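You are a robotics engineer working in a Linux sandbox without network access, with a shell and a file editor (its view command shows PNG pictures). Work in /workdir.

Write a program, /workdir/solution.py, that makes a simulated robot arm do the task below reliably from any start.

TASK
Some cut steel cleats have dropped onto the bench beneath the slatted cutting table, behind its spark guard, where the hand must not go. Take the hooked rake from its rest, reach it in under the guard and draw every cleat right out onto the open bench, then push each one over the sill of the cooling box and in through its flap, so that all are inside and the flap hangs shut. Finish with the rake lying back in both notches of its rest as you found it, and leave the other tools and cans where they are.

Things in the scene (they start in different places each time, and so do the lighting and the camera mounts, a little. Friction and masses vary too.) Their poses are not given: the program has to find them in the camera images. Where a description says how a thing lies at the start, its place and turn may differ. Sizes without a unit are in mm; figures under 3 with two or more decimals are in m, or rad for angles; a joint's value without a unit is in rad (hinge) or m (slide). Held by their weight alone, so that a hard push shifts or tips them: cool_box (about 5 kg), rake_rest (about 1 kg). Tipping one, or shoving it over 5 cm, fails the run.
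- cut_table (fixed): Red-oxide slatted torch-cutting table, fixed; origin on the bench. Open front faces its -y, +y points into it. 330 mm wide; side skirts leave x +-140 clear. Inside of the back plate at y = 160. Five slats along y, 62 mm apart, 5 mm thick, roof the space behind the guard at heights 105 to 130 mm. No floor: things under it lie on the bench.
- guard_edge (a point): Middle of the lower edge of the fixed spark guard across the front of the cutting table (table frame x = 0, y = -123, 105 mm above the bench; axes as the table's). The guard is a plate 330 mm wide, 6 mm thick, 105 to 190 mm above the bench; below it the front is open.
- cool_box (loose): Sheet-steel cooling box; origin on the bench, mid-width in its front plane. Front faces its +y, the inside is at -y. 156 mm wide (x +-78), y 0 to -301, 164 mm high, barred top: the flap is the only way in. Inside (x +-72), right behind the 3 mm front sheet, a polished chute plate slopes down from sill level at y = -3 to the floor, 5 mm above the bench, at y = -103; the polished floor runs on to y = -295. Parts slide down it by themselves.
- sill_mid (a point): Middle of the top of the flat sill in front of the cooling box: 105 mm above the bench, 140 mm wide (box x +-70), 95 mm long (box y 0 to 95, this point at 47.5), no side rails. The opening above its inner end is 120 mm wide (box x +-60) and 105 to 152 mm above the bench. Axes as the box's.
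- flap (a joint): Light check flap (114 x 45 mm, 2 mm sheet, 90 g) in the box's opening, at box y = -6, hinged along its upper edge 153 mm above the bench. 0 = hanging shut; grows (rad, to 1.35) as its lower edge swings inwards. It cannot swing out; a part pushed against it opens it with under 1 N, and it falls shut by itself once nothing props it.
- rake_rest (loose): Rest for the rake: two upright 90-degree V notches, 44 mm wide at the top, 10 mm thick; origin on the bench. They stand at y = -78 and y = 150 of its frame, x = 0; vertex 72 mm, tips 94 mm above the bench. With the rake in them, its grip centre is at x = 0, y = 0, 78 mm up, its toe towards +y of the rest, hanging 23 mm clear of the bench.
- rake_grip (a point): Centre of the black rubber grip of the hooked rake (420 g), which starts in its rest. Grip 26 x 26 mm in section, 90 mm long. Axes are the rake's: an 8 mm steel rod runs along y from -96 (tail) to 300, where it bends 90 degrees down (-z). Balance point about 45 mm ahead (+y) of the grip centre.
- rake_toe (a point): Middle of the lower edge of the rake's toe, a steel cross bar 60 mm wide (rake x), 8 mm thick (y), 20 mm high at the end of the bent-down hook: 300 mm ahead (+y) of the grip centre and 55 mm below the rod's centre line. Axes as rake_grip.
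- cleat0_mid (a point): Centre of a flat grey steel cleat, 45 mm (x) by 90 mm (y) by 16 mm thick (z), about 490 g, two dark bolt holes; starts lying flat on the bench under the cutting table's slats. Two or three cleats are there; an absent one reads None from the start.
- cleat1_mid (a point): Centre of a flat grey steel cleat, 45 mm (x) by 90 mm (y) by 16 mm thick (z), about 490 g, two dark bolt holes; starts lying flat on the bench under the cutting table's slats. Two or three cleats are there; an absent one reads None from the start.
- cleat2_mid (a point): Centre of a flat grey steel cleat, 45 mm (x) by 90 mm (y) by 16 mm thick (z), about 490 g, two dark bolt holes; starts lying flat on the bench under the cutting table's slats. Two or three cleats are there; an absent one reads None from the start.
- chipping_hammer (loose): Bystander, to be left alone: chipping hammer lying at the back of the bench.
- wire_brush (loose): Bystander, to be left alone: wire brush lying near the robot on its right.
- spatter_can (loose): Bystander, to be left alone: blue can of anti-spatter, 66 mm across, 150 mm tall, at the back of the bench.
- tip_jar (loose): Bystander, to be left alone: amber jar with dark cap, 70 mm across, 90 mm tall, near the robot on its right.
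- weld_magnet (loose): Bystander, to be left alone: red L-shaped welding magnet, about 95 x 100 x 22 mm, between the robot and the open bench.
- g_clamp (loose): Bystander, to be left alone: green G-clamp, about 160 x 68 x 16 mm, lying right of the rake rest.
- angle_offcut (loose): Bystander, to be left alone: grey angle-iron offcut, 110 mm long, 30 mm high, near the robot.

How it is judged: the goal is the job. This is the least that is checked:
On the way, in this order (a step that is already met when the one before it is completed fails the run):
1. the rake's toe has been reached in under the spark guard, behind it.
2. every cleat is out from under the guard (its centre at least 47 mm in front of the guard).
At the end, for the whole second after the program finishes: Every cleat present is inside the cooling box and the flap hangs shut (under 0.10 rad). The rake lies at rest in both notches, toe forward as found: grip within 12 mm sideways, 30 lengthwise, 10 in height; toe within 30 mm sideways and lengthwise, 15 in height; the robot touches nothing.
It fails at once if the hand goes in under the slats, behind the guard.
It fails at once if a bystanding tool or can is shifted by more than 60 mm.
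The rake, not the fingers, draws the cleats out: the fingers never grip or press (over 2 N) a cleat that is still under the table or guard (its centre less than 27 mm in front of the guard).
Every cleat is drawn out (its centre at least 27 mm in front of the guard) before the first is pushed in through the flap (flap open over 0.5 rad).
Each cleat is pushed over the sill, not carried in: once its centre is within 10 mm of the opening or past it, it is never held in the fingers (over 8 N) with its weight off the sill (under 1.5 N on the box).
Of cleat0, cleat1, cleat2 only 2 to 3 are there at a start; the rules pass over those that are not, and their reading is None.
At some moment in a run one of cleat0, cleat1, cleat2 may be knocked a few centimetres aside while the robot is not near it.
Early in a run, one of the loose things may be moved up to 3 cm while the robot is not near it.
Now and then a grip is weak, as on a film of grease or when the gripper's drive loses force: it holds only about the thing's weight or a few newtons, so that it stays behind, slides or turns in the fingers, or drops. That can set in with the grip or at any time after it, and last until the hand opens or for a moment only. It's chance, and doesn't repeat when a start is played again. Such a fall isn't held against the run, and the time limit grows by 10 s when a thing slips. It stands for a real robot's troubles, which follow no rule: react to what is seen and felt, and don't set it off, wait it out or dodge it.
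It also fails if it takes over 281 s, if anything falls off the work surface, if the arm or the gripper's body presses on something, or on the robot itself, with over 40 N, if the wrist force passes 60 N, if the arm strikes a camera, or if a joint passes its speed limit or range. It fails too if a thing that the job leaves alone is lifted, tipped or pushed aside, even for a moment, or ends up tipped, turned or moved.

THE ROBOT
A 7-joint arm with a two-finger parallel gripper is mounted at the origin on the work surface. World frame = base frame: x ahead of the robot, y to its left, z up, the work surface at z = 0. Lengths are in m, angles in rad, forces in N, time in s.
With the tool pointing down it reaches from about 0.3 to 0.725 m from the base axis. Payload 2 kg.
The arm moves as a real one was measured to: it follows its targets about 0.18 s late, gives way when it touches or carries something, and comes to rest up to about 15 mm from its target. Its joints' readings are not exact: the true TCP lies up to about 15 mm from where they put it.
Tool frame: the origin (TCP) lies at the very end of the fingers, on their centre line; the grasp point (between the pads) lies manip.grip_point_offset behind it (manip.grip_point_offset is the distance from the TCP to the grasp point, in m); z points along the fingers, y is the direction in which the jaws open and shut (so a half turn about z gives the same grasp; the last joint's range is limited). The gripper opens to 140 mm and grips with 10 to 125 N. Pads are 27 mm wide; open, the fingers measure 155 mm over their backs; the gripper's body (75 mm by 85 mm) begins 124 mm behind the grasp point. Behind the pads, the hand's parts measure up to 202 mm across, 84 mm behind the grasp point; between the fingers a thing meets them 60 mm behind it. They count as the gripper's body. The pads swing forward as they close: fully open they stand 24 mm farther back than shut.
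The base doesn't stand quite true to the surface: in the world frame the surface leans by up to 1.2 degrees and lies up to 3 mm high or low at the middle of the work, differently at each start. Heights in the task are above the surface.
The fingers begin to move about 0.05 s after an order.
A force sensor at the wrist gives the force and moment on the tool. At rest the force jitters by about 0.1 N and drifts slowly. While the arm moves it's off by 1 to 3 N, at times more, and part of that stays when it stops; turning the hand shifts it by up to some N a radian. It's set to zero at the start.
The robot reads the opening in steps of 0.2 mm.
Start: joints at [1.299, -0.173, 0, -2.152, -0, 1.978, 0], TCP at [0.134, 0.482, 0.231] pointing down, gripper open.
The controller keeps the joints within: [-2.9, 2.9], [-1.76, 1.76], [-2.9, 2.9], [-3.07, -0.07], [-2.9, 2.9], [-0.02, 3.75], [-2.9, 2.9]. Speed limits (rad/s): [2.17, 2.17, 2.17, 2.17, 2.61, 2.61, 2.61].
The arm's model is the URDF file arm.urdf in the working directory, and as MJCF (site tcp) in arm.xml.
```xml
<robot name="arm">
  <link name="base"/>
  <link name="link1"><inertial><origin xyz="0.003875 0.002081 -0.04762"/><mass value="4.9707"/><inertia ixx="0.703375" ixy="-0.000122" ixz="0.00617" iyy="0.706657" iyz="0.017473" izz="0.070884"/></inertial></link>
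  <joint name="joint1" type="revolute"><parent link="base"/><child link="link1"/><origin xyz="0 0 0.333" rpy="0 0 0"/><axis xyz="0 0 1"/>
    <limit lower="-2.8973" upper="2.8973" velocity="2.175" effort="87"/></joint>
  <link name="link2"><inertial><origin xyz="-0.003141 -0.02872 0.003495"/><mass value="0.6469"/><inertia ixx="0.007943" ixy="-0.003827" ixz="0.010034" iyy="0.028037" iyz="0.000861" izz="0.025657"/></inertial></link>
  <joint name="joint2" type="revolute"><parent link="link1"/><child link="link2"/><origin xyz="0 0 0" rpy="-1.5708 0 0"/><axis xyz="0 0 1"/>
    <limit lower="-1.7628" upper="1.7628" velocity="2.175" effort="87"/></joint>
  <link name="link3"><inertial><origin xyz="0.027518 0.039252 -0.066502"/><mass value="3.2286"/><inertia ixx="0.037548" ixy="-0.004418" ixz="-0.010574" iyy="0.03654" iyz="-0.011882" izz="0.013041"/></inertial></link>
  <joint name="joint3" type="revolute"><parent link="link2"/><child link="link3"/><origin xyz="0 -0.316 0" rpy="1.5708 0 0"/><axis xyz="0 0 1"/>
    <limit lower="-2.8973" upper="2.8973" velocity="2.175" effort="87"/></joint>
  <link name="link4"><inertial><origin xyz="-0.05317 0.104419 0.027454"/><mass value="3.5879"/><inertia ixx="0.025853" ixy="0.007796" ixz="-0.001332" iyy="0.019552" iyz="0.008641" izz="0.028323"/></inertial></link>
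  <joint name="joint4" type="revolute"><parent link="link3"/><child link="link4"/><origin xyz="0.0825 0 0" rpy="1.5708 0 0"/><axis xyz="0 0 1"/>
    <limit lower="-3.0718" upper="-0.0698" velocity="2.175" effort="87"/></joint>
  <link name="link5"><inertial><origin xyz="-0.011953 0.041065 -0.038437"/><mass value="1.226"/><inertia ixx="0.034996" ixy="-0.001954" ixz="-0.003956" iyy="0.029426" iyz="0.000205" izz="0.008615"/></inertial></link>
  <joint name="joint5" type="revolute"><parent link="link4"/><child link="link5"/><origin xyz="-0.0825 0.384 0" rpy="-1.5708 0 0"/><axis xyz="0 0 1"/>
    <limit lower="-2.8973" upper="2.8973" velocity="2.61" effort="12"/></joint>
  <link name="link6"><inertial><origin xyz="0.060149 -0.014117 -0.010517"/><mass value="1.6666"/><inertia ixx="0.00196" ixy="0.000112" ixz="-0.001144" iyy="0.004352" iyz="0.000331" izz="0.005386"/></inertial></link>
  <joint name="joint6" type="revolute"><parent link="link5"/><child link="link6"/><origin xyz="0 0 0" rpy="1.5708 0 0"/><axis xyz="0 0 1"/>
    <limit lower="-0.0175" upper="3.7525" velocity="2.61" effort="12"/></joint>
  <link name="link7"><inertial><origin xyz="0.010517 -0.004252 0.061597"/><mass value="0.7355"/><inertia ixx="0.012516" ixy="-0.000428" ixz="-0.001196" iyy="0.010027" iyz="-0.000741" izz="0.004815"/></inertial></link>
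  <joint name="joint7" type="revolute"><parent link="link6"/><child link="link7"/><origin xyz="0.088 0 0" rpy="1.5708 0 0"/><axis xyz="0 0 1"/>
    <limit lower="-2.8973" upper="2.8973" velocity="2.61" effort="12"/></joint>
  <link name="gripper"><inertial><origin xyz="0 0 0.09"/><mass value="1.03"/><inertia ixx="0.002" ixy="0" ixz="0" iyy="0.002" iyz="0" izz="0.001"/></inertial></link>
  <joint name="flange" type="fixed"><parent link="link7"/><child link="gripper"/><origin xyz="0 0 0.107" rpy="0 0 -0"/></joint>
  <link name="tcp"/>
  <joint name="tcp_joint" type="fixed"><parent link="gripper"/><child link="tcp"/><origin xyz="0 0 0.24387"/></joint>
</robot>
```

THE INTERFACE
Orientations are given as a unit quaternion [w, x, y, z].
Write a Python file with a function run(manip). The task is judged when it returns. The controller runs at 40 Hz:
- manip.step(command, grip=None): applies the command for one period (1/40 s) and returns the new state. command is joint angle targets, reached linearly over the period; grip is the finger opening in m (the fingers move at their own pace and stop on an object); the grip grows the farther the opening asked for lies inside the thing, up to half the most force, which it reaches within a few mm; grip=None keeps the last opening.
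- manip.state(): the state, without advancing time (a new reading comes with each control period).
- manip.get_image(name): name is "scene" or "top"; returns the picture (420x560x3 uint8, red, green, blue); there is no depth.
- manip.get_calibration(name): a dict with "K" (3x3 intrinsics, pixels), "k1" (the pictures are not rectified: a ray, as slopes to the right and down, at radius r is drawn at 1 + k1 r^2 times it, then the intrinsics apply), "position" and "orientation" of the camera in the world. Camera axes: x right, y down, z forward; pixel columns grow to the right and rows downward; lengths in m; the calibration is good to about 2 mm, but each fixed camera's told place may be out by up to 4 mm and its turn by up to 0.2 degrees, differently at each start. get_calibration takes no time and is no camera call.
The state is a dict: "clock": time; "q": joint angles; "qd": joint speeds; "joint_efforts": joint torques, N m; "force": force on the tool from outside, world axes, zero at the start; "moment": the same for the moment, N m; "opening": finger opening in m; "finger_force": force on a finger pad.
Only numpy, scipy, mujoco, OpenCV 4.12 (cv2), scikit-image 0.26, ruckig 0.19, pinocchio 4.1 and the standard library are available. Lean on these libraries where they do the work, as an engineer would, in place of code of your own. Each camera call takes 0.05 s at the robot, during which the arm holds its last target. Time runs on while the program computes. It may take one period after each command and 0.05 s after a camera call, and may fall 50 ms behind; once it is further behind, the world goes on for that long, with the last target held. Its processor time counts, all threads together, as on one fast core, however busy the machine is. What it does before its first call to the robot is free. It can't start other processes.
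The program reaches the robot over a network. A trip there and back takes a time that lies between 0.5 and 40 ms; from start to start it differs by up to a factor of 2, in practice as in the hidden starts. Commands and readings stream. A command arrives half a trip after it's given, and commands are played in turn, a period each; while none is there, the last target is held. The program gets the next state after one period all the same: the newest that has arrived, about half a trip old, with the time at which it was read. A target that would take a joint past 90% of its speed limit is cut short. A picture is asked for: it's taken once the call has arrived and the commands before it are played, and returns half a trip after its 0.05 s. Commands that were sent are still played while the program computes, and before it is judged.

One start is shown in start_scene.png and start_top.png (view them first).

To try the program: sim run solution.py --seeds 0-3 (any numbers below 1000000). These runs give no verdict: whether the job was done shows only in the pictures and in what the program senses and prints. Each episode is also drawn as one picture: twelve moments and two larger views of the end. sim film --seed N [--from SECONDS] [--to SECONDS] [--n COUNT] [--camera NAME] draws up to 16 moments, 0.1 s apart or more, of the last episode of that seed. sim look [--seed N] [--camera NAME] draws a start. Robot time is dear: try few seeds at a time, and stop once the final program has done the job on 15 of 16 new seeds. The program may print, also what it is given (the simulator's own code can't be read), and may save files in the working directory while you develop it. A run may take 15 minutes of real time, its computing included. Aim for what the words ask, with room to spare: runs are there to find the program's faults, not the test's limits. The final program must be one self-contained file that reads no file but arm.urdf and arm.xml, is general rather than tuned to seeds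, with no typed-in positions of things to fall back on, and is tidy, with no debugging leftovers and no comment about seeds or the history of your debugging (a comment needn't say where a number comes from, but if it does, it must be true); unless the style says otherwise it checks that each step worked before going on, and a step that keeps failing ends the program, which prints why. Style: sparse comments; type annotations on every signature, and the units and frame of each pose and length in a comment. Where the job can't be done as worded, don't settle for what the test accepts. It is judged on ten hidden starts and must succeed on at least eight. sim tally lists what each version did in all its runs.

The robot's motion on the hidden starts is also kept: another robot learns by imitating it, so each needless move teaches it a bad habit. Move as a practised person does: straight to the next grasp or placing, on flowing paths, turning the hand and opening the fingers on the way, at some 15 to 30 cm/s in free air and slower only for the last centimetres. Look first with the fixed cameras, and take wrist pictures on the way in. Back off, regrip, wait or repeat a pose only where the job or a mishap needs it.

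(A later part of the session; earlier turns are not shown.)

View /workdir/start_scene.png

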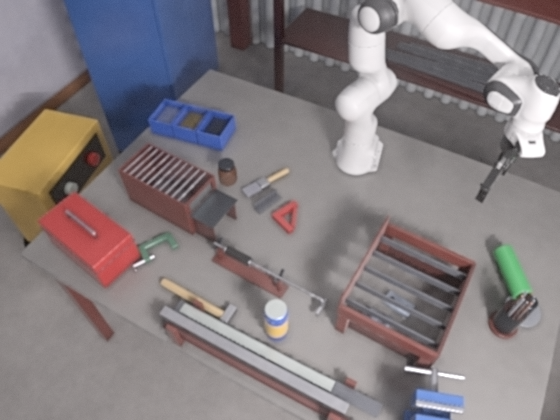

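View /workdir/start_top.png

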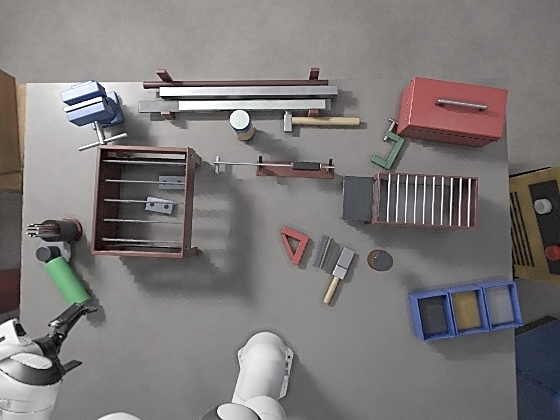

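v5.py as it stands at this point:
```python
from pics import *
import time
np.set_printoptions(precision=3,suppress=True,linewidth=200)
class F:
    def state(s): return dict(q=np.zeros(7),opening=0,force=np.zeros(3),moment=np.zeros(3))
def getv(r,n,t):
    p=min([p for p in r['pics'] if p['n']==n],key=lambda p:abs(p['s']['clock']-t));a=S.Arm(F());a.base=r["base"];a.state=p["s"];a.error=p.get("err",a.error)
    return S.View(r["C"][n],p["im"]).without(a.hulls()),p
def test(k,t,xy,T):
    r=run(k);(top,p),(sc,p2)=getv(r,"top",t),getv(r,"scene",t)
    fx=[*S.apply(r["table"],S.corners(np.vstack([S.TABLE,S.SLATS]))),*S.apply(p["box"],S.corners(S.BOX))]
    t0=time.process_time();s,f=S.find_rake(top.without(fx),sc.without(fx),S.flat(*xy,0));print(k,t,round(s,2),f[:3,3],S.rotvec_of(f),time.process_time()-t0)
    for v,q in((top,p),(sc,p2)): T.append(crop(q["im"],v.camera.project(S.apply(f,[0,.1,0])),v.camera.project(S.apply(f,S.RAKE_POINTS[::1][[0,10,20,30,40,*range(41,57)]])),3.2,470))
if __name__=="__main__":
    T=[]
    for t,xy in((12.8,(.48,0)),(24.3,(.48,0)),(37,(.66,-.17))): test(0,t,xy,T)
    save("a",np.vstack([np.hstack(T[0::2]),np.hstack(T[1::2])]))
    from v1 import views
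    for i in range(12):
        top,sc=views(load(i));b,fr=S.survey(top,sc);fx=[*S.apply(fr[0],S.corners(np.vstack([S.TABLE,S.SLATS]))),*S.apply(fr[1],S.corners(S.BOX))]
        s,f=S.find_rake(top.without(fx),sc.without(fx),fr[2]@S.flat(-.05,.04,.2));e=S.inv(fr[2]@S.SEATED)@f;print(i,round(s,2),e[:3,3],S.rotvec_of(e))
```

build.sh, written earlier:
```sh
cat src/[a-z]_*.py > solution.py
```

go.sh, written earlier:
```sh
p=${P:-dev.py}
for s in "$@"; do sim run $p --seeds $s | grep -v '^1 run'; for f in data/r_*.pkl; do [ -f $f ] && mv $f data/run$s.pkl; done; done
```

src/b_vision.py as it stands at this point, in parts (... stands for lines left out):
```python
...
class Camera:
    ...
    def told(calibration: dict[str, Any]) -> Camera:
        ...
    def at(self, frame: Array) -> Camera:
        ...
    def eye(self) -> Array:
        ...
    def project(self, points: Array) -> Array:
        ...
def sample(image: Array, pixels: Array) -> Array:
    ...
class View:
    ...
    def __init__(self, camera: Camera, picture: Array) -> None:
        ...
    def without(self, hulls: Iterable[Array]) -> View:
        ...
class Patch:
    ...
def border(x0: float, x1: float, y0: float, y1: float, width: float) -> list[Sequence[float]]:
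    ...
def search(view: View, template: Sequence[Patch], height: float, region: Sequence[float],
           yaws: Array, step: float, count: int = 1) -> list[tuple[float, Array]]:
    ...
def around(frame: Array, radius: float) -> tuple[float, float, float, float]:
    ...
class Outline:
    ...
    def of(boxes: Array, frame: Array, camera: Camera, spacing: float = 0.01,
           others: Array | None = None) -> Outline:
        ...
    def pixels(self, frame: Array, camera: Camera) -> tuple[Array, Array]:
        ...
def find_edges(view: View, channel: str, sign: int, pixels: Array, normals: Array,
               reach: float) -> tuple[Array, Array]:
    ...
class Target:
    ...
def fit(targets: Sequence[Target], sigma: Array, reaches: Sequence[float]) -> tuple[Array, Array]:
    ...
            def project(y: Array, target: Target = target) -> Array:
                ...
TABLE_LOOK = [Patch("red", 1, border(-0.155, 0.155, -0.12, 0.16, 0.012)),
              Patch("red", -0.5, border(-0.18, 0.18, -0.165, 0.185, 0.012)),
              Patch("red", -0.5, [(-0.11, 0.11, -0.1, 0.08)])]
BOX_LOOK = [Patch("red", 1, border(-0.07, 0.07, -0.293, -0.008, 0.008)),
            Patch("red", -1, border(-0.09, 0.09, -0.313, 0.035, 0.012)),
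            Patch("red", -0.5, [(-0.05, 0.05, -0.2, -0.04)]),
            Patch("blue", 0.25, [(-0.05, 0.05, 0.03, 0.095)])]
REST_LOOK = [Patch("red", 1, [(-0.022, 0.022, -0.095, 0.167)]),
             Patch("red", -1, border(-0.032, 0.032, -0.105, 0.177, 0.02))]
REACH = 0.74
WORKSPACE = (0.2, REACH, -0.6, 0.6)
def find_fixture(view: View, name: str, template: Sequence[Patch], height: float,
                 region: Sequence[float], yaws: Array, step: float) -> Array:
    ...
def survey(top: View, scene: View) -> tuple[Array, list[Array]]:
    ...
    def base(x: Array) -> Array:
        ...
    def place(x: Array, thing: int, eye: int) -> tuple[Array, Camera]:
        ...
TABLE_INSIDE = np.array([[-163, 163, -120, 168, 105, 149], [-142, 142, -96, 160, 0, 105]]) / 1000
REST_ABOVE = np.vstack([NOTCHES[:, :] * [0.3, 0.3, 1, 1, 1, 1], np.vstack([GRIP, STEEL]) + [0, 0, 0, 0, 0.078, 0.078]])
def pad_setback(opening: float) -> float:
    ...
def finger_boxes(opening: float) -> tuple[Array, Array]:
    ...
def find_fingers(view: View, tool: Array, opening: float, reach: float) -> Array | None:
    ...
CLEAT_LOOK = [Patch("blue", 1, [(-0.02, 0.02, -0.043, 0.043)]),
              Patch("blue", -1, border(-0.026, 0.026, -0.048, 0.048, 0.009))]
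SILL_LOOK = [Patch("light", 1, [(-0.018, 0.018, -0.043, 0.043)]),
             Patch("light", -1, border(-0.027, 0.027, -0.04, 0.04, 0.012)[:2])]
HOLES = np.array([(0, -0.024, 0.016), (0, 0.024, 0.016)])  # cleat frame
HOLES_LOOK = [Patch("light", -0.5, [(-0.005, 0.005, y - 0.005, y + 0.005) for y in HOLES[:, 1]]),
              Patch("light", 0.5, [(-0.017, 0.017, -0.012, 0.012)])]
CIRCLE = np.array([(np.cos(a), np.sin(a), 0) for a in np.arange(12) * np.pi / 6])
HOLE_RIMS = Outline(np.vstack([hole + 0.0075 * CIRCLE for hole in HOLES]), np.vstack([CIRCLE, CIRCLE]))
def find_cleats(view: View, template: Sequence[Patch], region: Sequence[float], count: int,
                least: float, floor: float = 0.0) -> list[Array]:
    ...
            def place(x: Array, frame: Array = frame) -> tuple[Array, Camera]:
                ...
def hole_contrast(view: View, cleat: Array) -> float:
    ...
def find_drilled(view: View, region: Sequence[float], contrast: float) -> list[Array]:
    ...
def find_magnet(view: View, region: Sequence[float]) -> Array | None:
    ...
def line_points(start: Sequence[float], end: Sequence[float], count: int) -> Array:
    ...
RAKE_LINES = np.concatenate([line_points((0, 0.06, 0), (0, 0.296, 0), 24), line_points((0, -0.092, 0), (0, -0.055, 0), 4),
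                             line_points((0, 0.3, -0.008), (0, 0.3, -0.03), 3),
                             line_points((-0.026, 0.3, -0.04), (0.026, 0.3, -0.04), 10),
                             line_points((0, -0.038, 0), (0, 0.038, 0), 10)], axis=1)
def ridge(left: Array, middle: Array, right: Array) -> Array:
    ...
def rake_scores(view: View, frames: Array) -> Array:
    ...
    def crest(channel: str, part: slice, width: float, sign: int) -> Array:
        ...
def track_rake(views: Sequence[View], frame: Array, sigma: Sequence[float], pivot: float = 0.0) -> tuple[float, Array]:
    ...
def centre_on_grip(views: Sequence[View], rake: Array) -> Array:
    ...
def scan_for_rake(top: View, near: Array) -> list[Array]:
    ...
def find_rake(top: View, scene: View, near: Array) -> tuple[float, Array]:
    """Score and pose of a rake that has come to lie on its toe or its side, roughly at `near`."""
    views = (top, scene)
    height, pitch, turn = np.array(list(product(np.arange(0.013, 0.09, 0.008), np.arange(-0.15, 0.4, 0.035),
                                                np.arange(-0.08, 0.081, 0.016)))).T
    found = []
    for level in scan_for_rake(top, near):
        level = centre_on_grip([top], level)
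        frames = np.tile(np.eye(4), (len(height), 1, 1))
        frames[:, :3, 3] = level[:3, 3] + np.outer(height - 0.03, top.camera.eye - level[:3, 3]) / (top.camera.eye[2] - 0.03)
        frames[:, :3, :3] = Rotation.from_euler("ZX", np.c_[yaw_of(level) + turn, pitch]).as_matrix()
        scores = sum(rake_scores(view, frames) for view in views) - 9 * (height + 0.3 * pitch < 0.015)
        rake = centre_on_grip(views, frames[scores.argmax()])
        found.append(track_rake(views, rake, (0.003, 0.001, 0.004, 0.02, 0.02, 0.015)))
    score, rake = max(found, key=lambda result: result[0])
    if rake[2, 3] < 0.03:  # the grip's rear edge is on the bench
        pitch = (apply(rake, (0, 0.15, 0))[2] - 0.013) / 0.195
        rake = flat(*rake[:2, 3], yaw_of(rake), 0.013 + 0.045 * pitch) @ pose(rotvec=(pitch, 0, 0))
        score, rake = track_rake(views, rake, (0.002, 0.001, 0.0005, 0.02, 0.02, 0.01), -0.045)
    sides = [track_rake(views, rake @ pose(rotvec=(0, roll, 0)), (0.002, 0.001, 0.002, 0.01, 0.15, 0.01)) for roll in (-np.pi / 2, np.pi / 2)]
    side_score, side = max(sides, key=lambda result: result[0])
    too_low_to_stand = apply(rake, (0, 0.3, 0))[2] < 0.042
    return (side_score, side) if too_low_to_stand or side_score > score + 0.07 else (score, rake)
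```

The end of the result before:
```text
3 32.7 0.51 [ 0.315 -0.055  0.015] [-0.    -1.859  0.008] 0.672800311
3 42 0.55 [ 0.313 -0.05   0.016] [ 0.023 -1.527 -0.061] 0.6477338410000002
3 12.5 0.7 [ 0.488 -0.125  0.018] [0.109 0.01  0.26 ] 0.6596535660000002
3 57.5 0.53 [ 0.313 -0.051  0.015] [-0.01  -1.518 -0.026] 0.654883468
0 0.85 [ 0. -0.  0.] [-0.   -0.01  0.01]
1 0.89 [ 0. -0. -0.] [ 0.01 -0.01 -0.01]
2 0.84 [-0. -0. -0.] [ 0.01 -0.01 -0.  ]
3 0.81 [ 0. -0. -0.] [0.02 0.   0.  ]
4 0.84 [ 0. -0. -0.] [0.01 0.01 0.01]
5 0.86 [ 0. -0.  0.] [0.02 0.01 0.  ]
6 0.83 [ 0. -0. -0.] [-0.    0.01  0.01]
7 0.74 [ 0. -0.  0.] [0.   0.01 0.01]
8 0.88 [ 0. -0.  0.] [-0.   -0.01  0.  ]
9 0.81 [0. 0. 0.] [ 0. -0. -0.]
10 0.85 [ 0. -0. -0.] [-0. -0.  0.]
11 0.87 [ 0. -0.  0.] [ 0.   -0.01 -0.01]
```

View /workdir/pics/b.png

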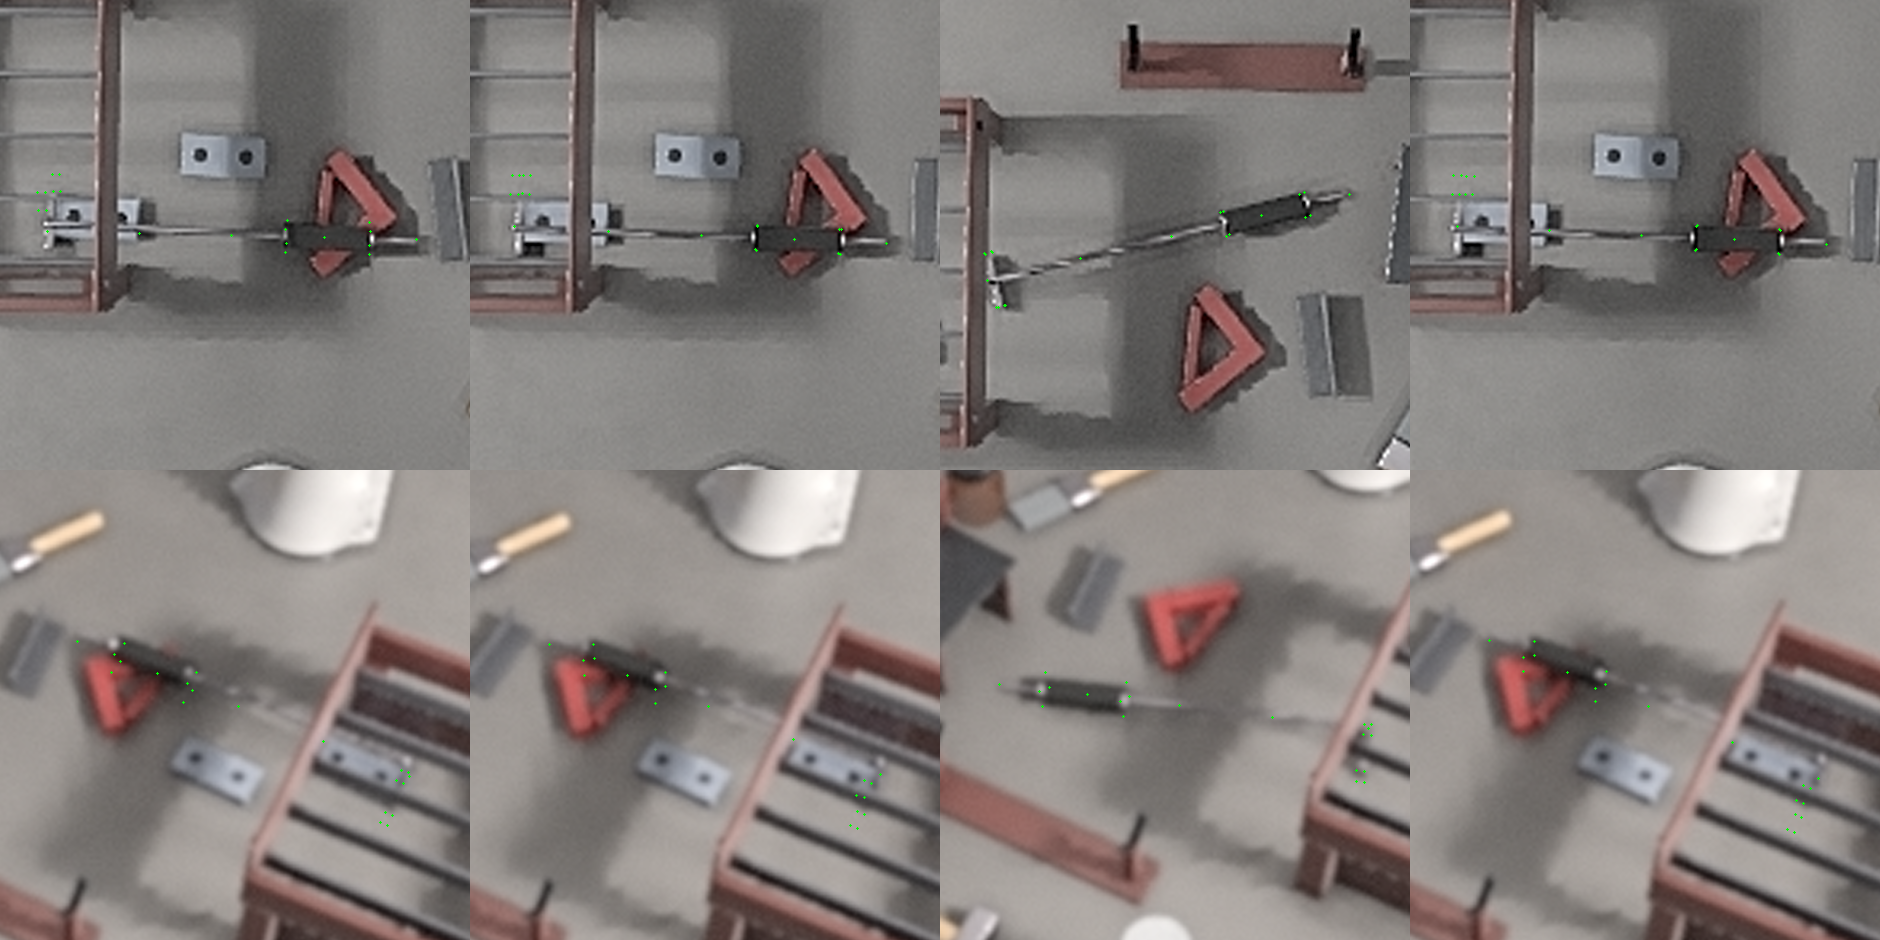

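```bash
cd /workdir; python - <<'E'
s=open("src/b_vision.py").read()
s=s.replace('''        rake = centre_on_grip(views, frames[scores.argmax()])
''','''        grip = np.einsum("nij,kj->nki", frames[:, :3, :3], RAKE_LINES[0, -10:]) + frames[:, None, :3, 3]
        scores -= sample(cv2.GaussianBlur(scene.channels["light"], (0, 0), 1.5), scene.camera.project(grip)).mean(1)
        scores += 0.08 * (height + 0.3 * pitch > 0.05)  # it nearly always lands on its toe
        rake = centre_on_grip(views, frames[scores.argmax()])
''')
open("src/b_vision.py","w").write(s)
E
sh build.sh;  python -c "
from v5 import *
T=[];test(3,32.7,(.32,-.13),T);test(3,42,(.32,-.13),T);test(3,12.5,(.45,-.15),T);test(3,57.5,(.32,-.13),T)"; python v5.py | tail -12 | cut -c1-60; P=fa.py sh go.sh 3
```

```text
3 32.7 0.57 [ 0.315 -0.059  0.021] [ 0.165 -0.005 -0.032] 0.6461803210000001
3 42 0.55 [ 0.313 -0.05   0.016] [ 0.023 -1.527 -0.061] 0.6272558390000003
3 12.5 0.7 [ 0.488 -0.125  0.018] [0.109 0.01  0.26 ] 0.6267722880000002
3 57.5 0.53 [ 0.313 -0.051  0.015] [-0.01  -1.518 -0.026] 0.640752494
0 0.83 [ 0. -0.  0.] [-0.    0.01  0.01]
1 0.89 [ 0. -0. -0.] [ 0.01 -0.01 -0.01]
2 0.78 [ 0.   -0.01 -0.01] [ 0.1  -0.02  0.01]
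3 0.76 [ 0.   -0.   -0.01] [ 0.06 -0.    0.01]
4 0.84 [0. 0. 0.] [-0.01  0.01  0.01]
5 0.86 [ 0. -0.  0.] [0.02 0.01 0.  ]
6 0.83 [ 0. -0. -0.] [-0.    0.01  0.01]
7 0.73 [ 0.01 -0.   -0.01] [0.03 0.   0.03]
8 0.88 [ 0. -0.  0.] [-0.   -0.01  0.  ]
9 0.82 [ 0. -0.  0.] [ 0.02  0.   -0.  ]
10 0.85 [ 0. -0. -0.] [-0. -0.  0.]
11 0.87 [ 0. -0.  0.] [ 0.01 -0.01 -0.  ]
seed 3: ran (54.2 s, 4.88 s of it while the program computed)
  peaks (forces smoothed over 0.04 s; joint_speed as a share of its limit): {'wrist_N': 10.33, 'joint_speed': 0.51}
  printed:
    5.5   grasp [  0.3  25.9 -17.4]
    5.9   stroke 0.08 [-0.05, -0.05, -0.05] -0.21
    6.6 INJECT weak
    8.0   hold 0.56 [ -0.7 -10.7 -26.1]
    8.1 the rake shifted in the fingers; taking it up again
    13.5   fallen 0.72 [ 0.488 -0.126  0.019] [0.125 0.006 0.26 ]
    17.2   grasp [-0.1 26.8 -9.8]
    18.2   stroke 0.08 [-0.05, -0.05, -0.05] -0.21
    19.5   hold 0.51 [-2.   1.3 -0.4]
    19.6   stroke 0.08 [-0.05, -0.05, -0.05] -0.21
    22.2   toe touch -0.4
    25.6   hold 0.5 [-1.4  3.2  2.9]
    25.7   stroke 0.55 [-0.05, -0.05, -0.05] -0.04
    28.6   toe touch -0.1
    29.7 INJECT drop
    30.4 the rake slipped; taking it up again
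    33.9   fallen 0.52 [ 0.319 -0.051  0.02 ] [ 0.165 -0.006  0.005]
    38.0   grasp [ -0.1  28.3 -11.1]
    39.7   stroke 0.55 [-0.05, -0.05, -0.05] -0.04
    40.5   hold 0.54 [-1.   2.1 -2.8]
    41.6   stroke 13.73 [-0.22, -0.16, -0.1] -0.21
    44.5   toe touch 28.9
    47.7 the rake gave way in the fingers; taking it up again
    52.6   fallen 0.4 [ 0.38  -0.12   0.017] [ 0.08  -0.057 -1.081]
    52.6 stopped: cannot find the rake
seed 3 drawn, picture: /workdir/pics/film_27_3.png
```

```bash
cd /workdir; python plot.py 3 34 53 b; python -c "
from v5 import *
r=run(3);T=[]
for t in (33,40.3,51.6):
  for n in ('top','scene'): T.append(crop(getv(r,n,t)[1]['im'],r['C'][n].project(np.array([.37,0.05,0])),[],4,600))
save('a',np.vstack([np.hstack(T[0::2]),np.hstack(T[1::2])]))"
```

View /workdir/pics/a.png

View /workdir/pics/b.png

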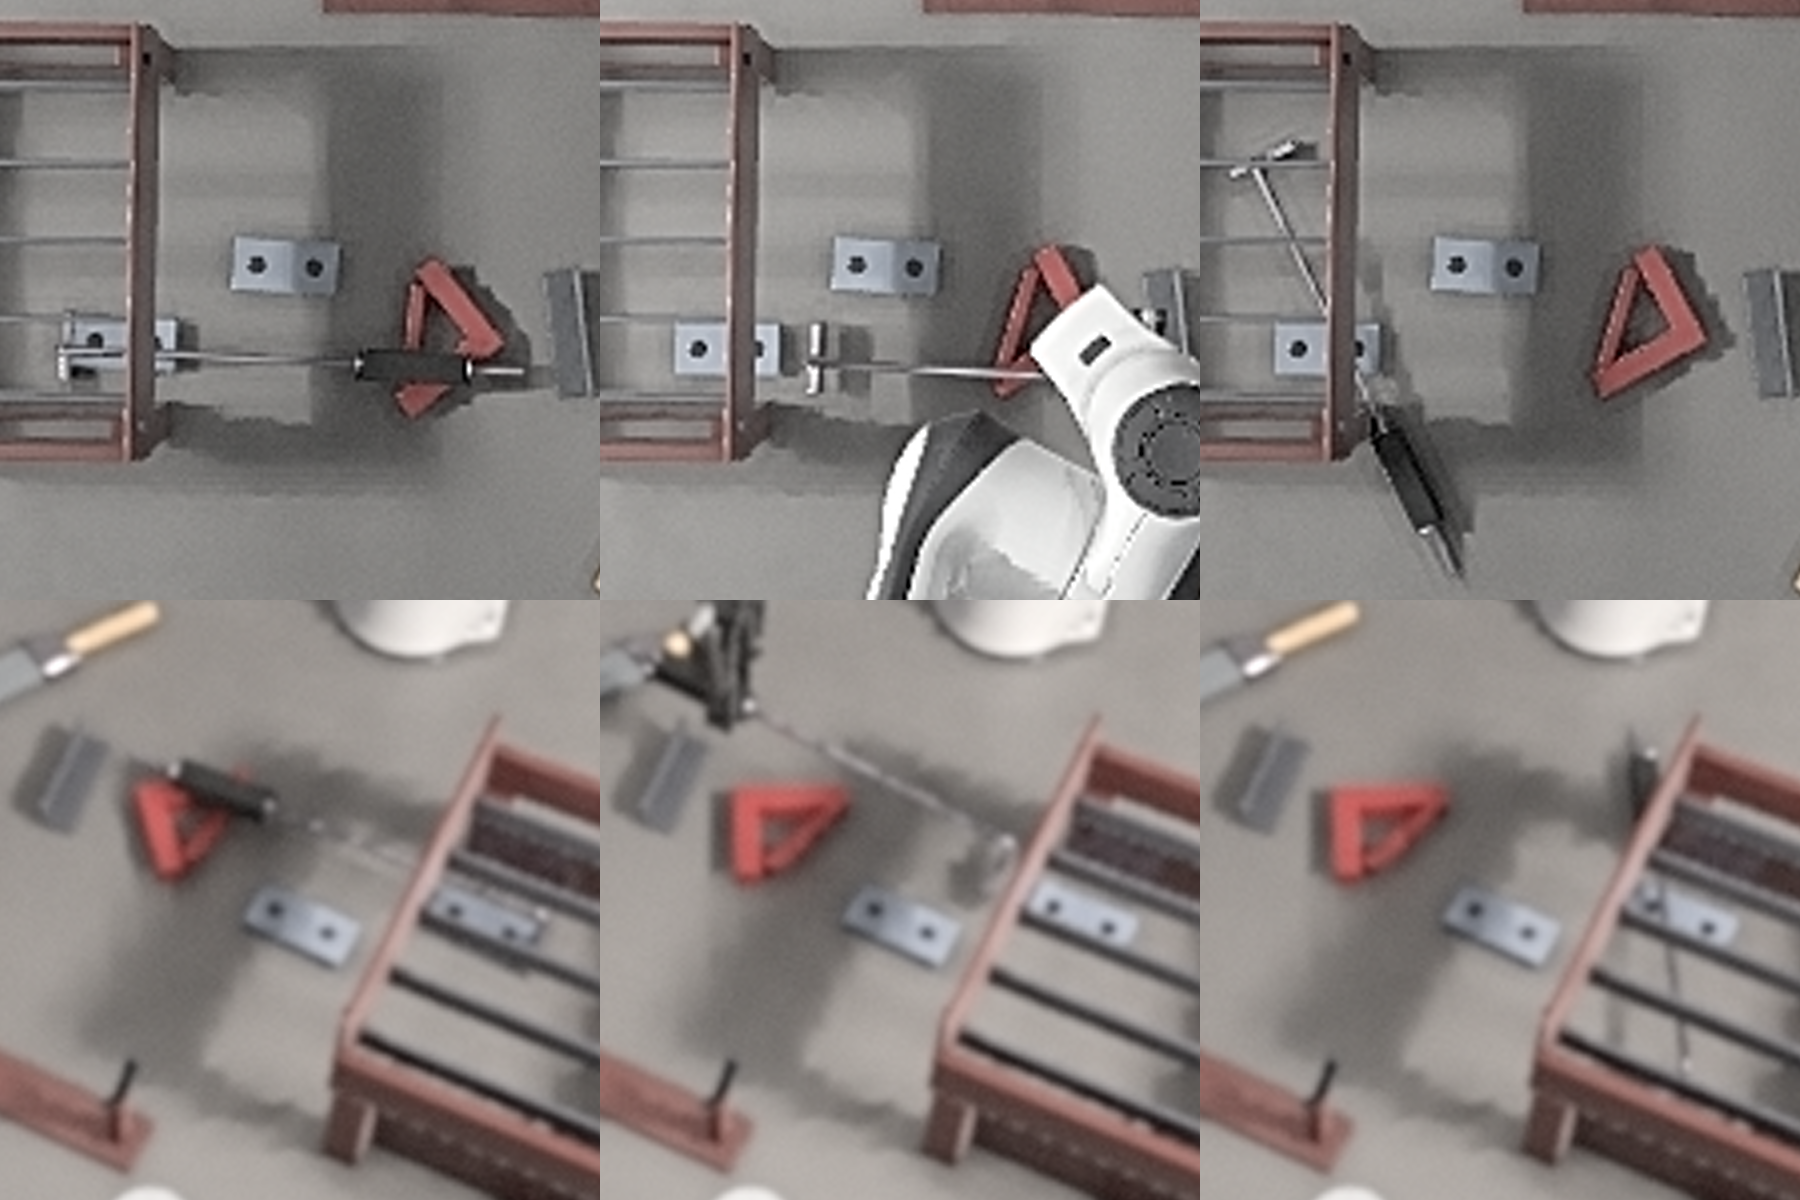

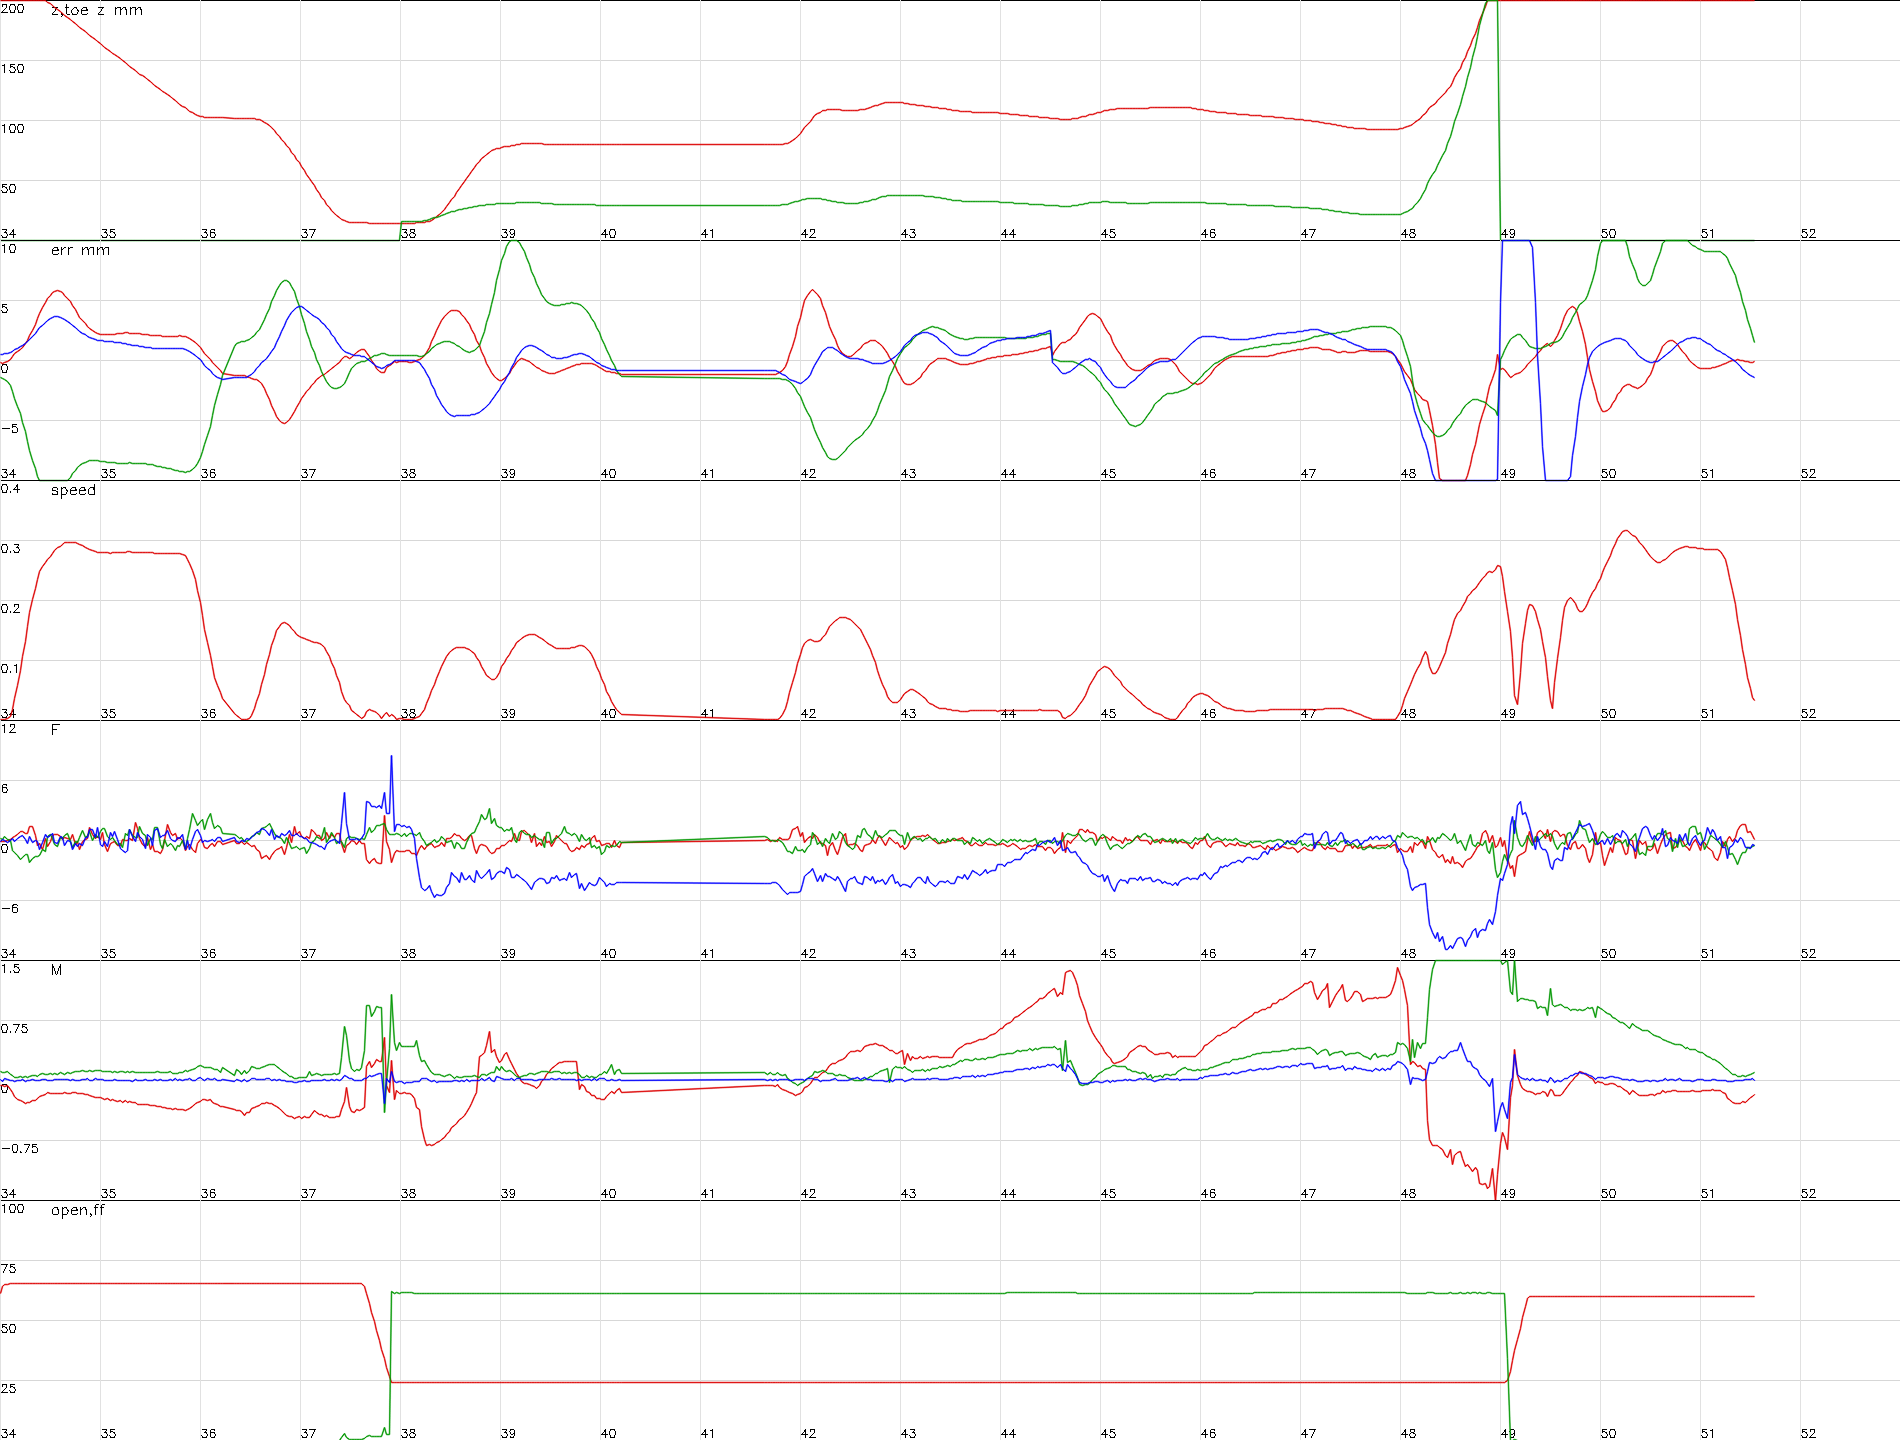

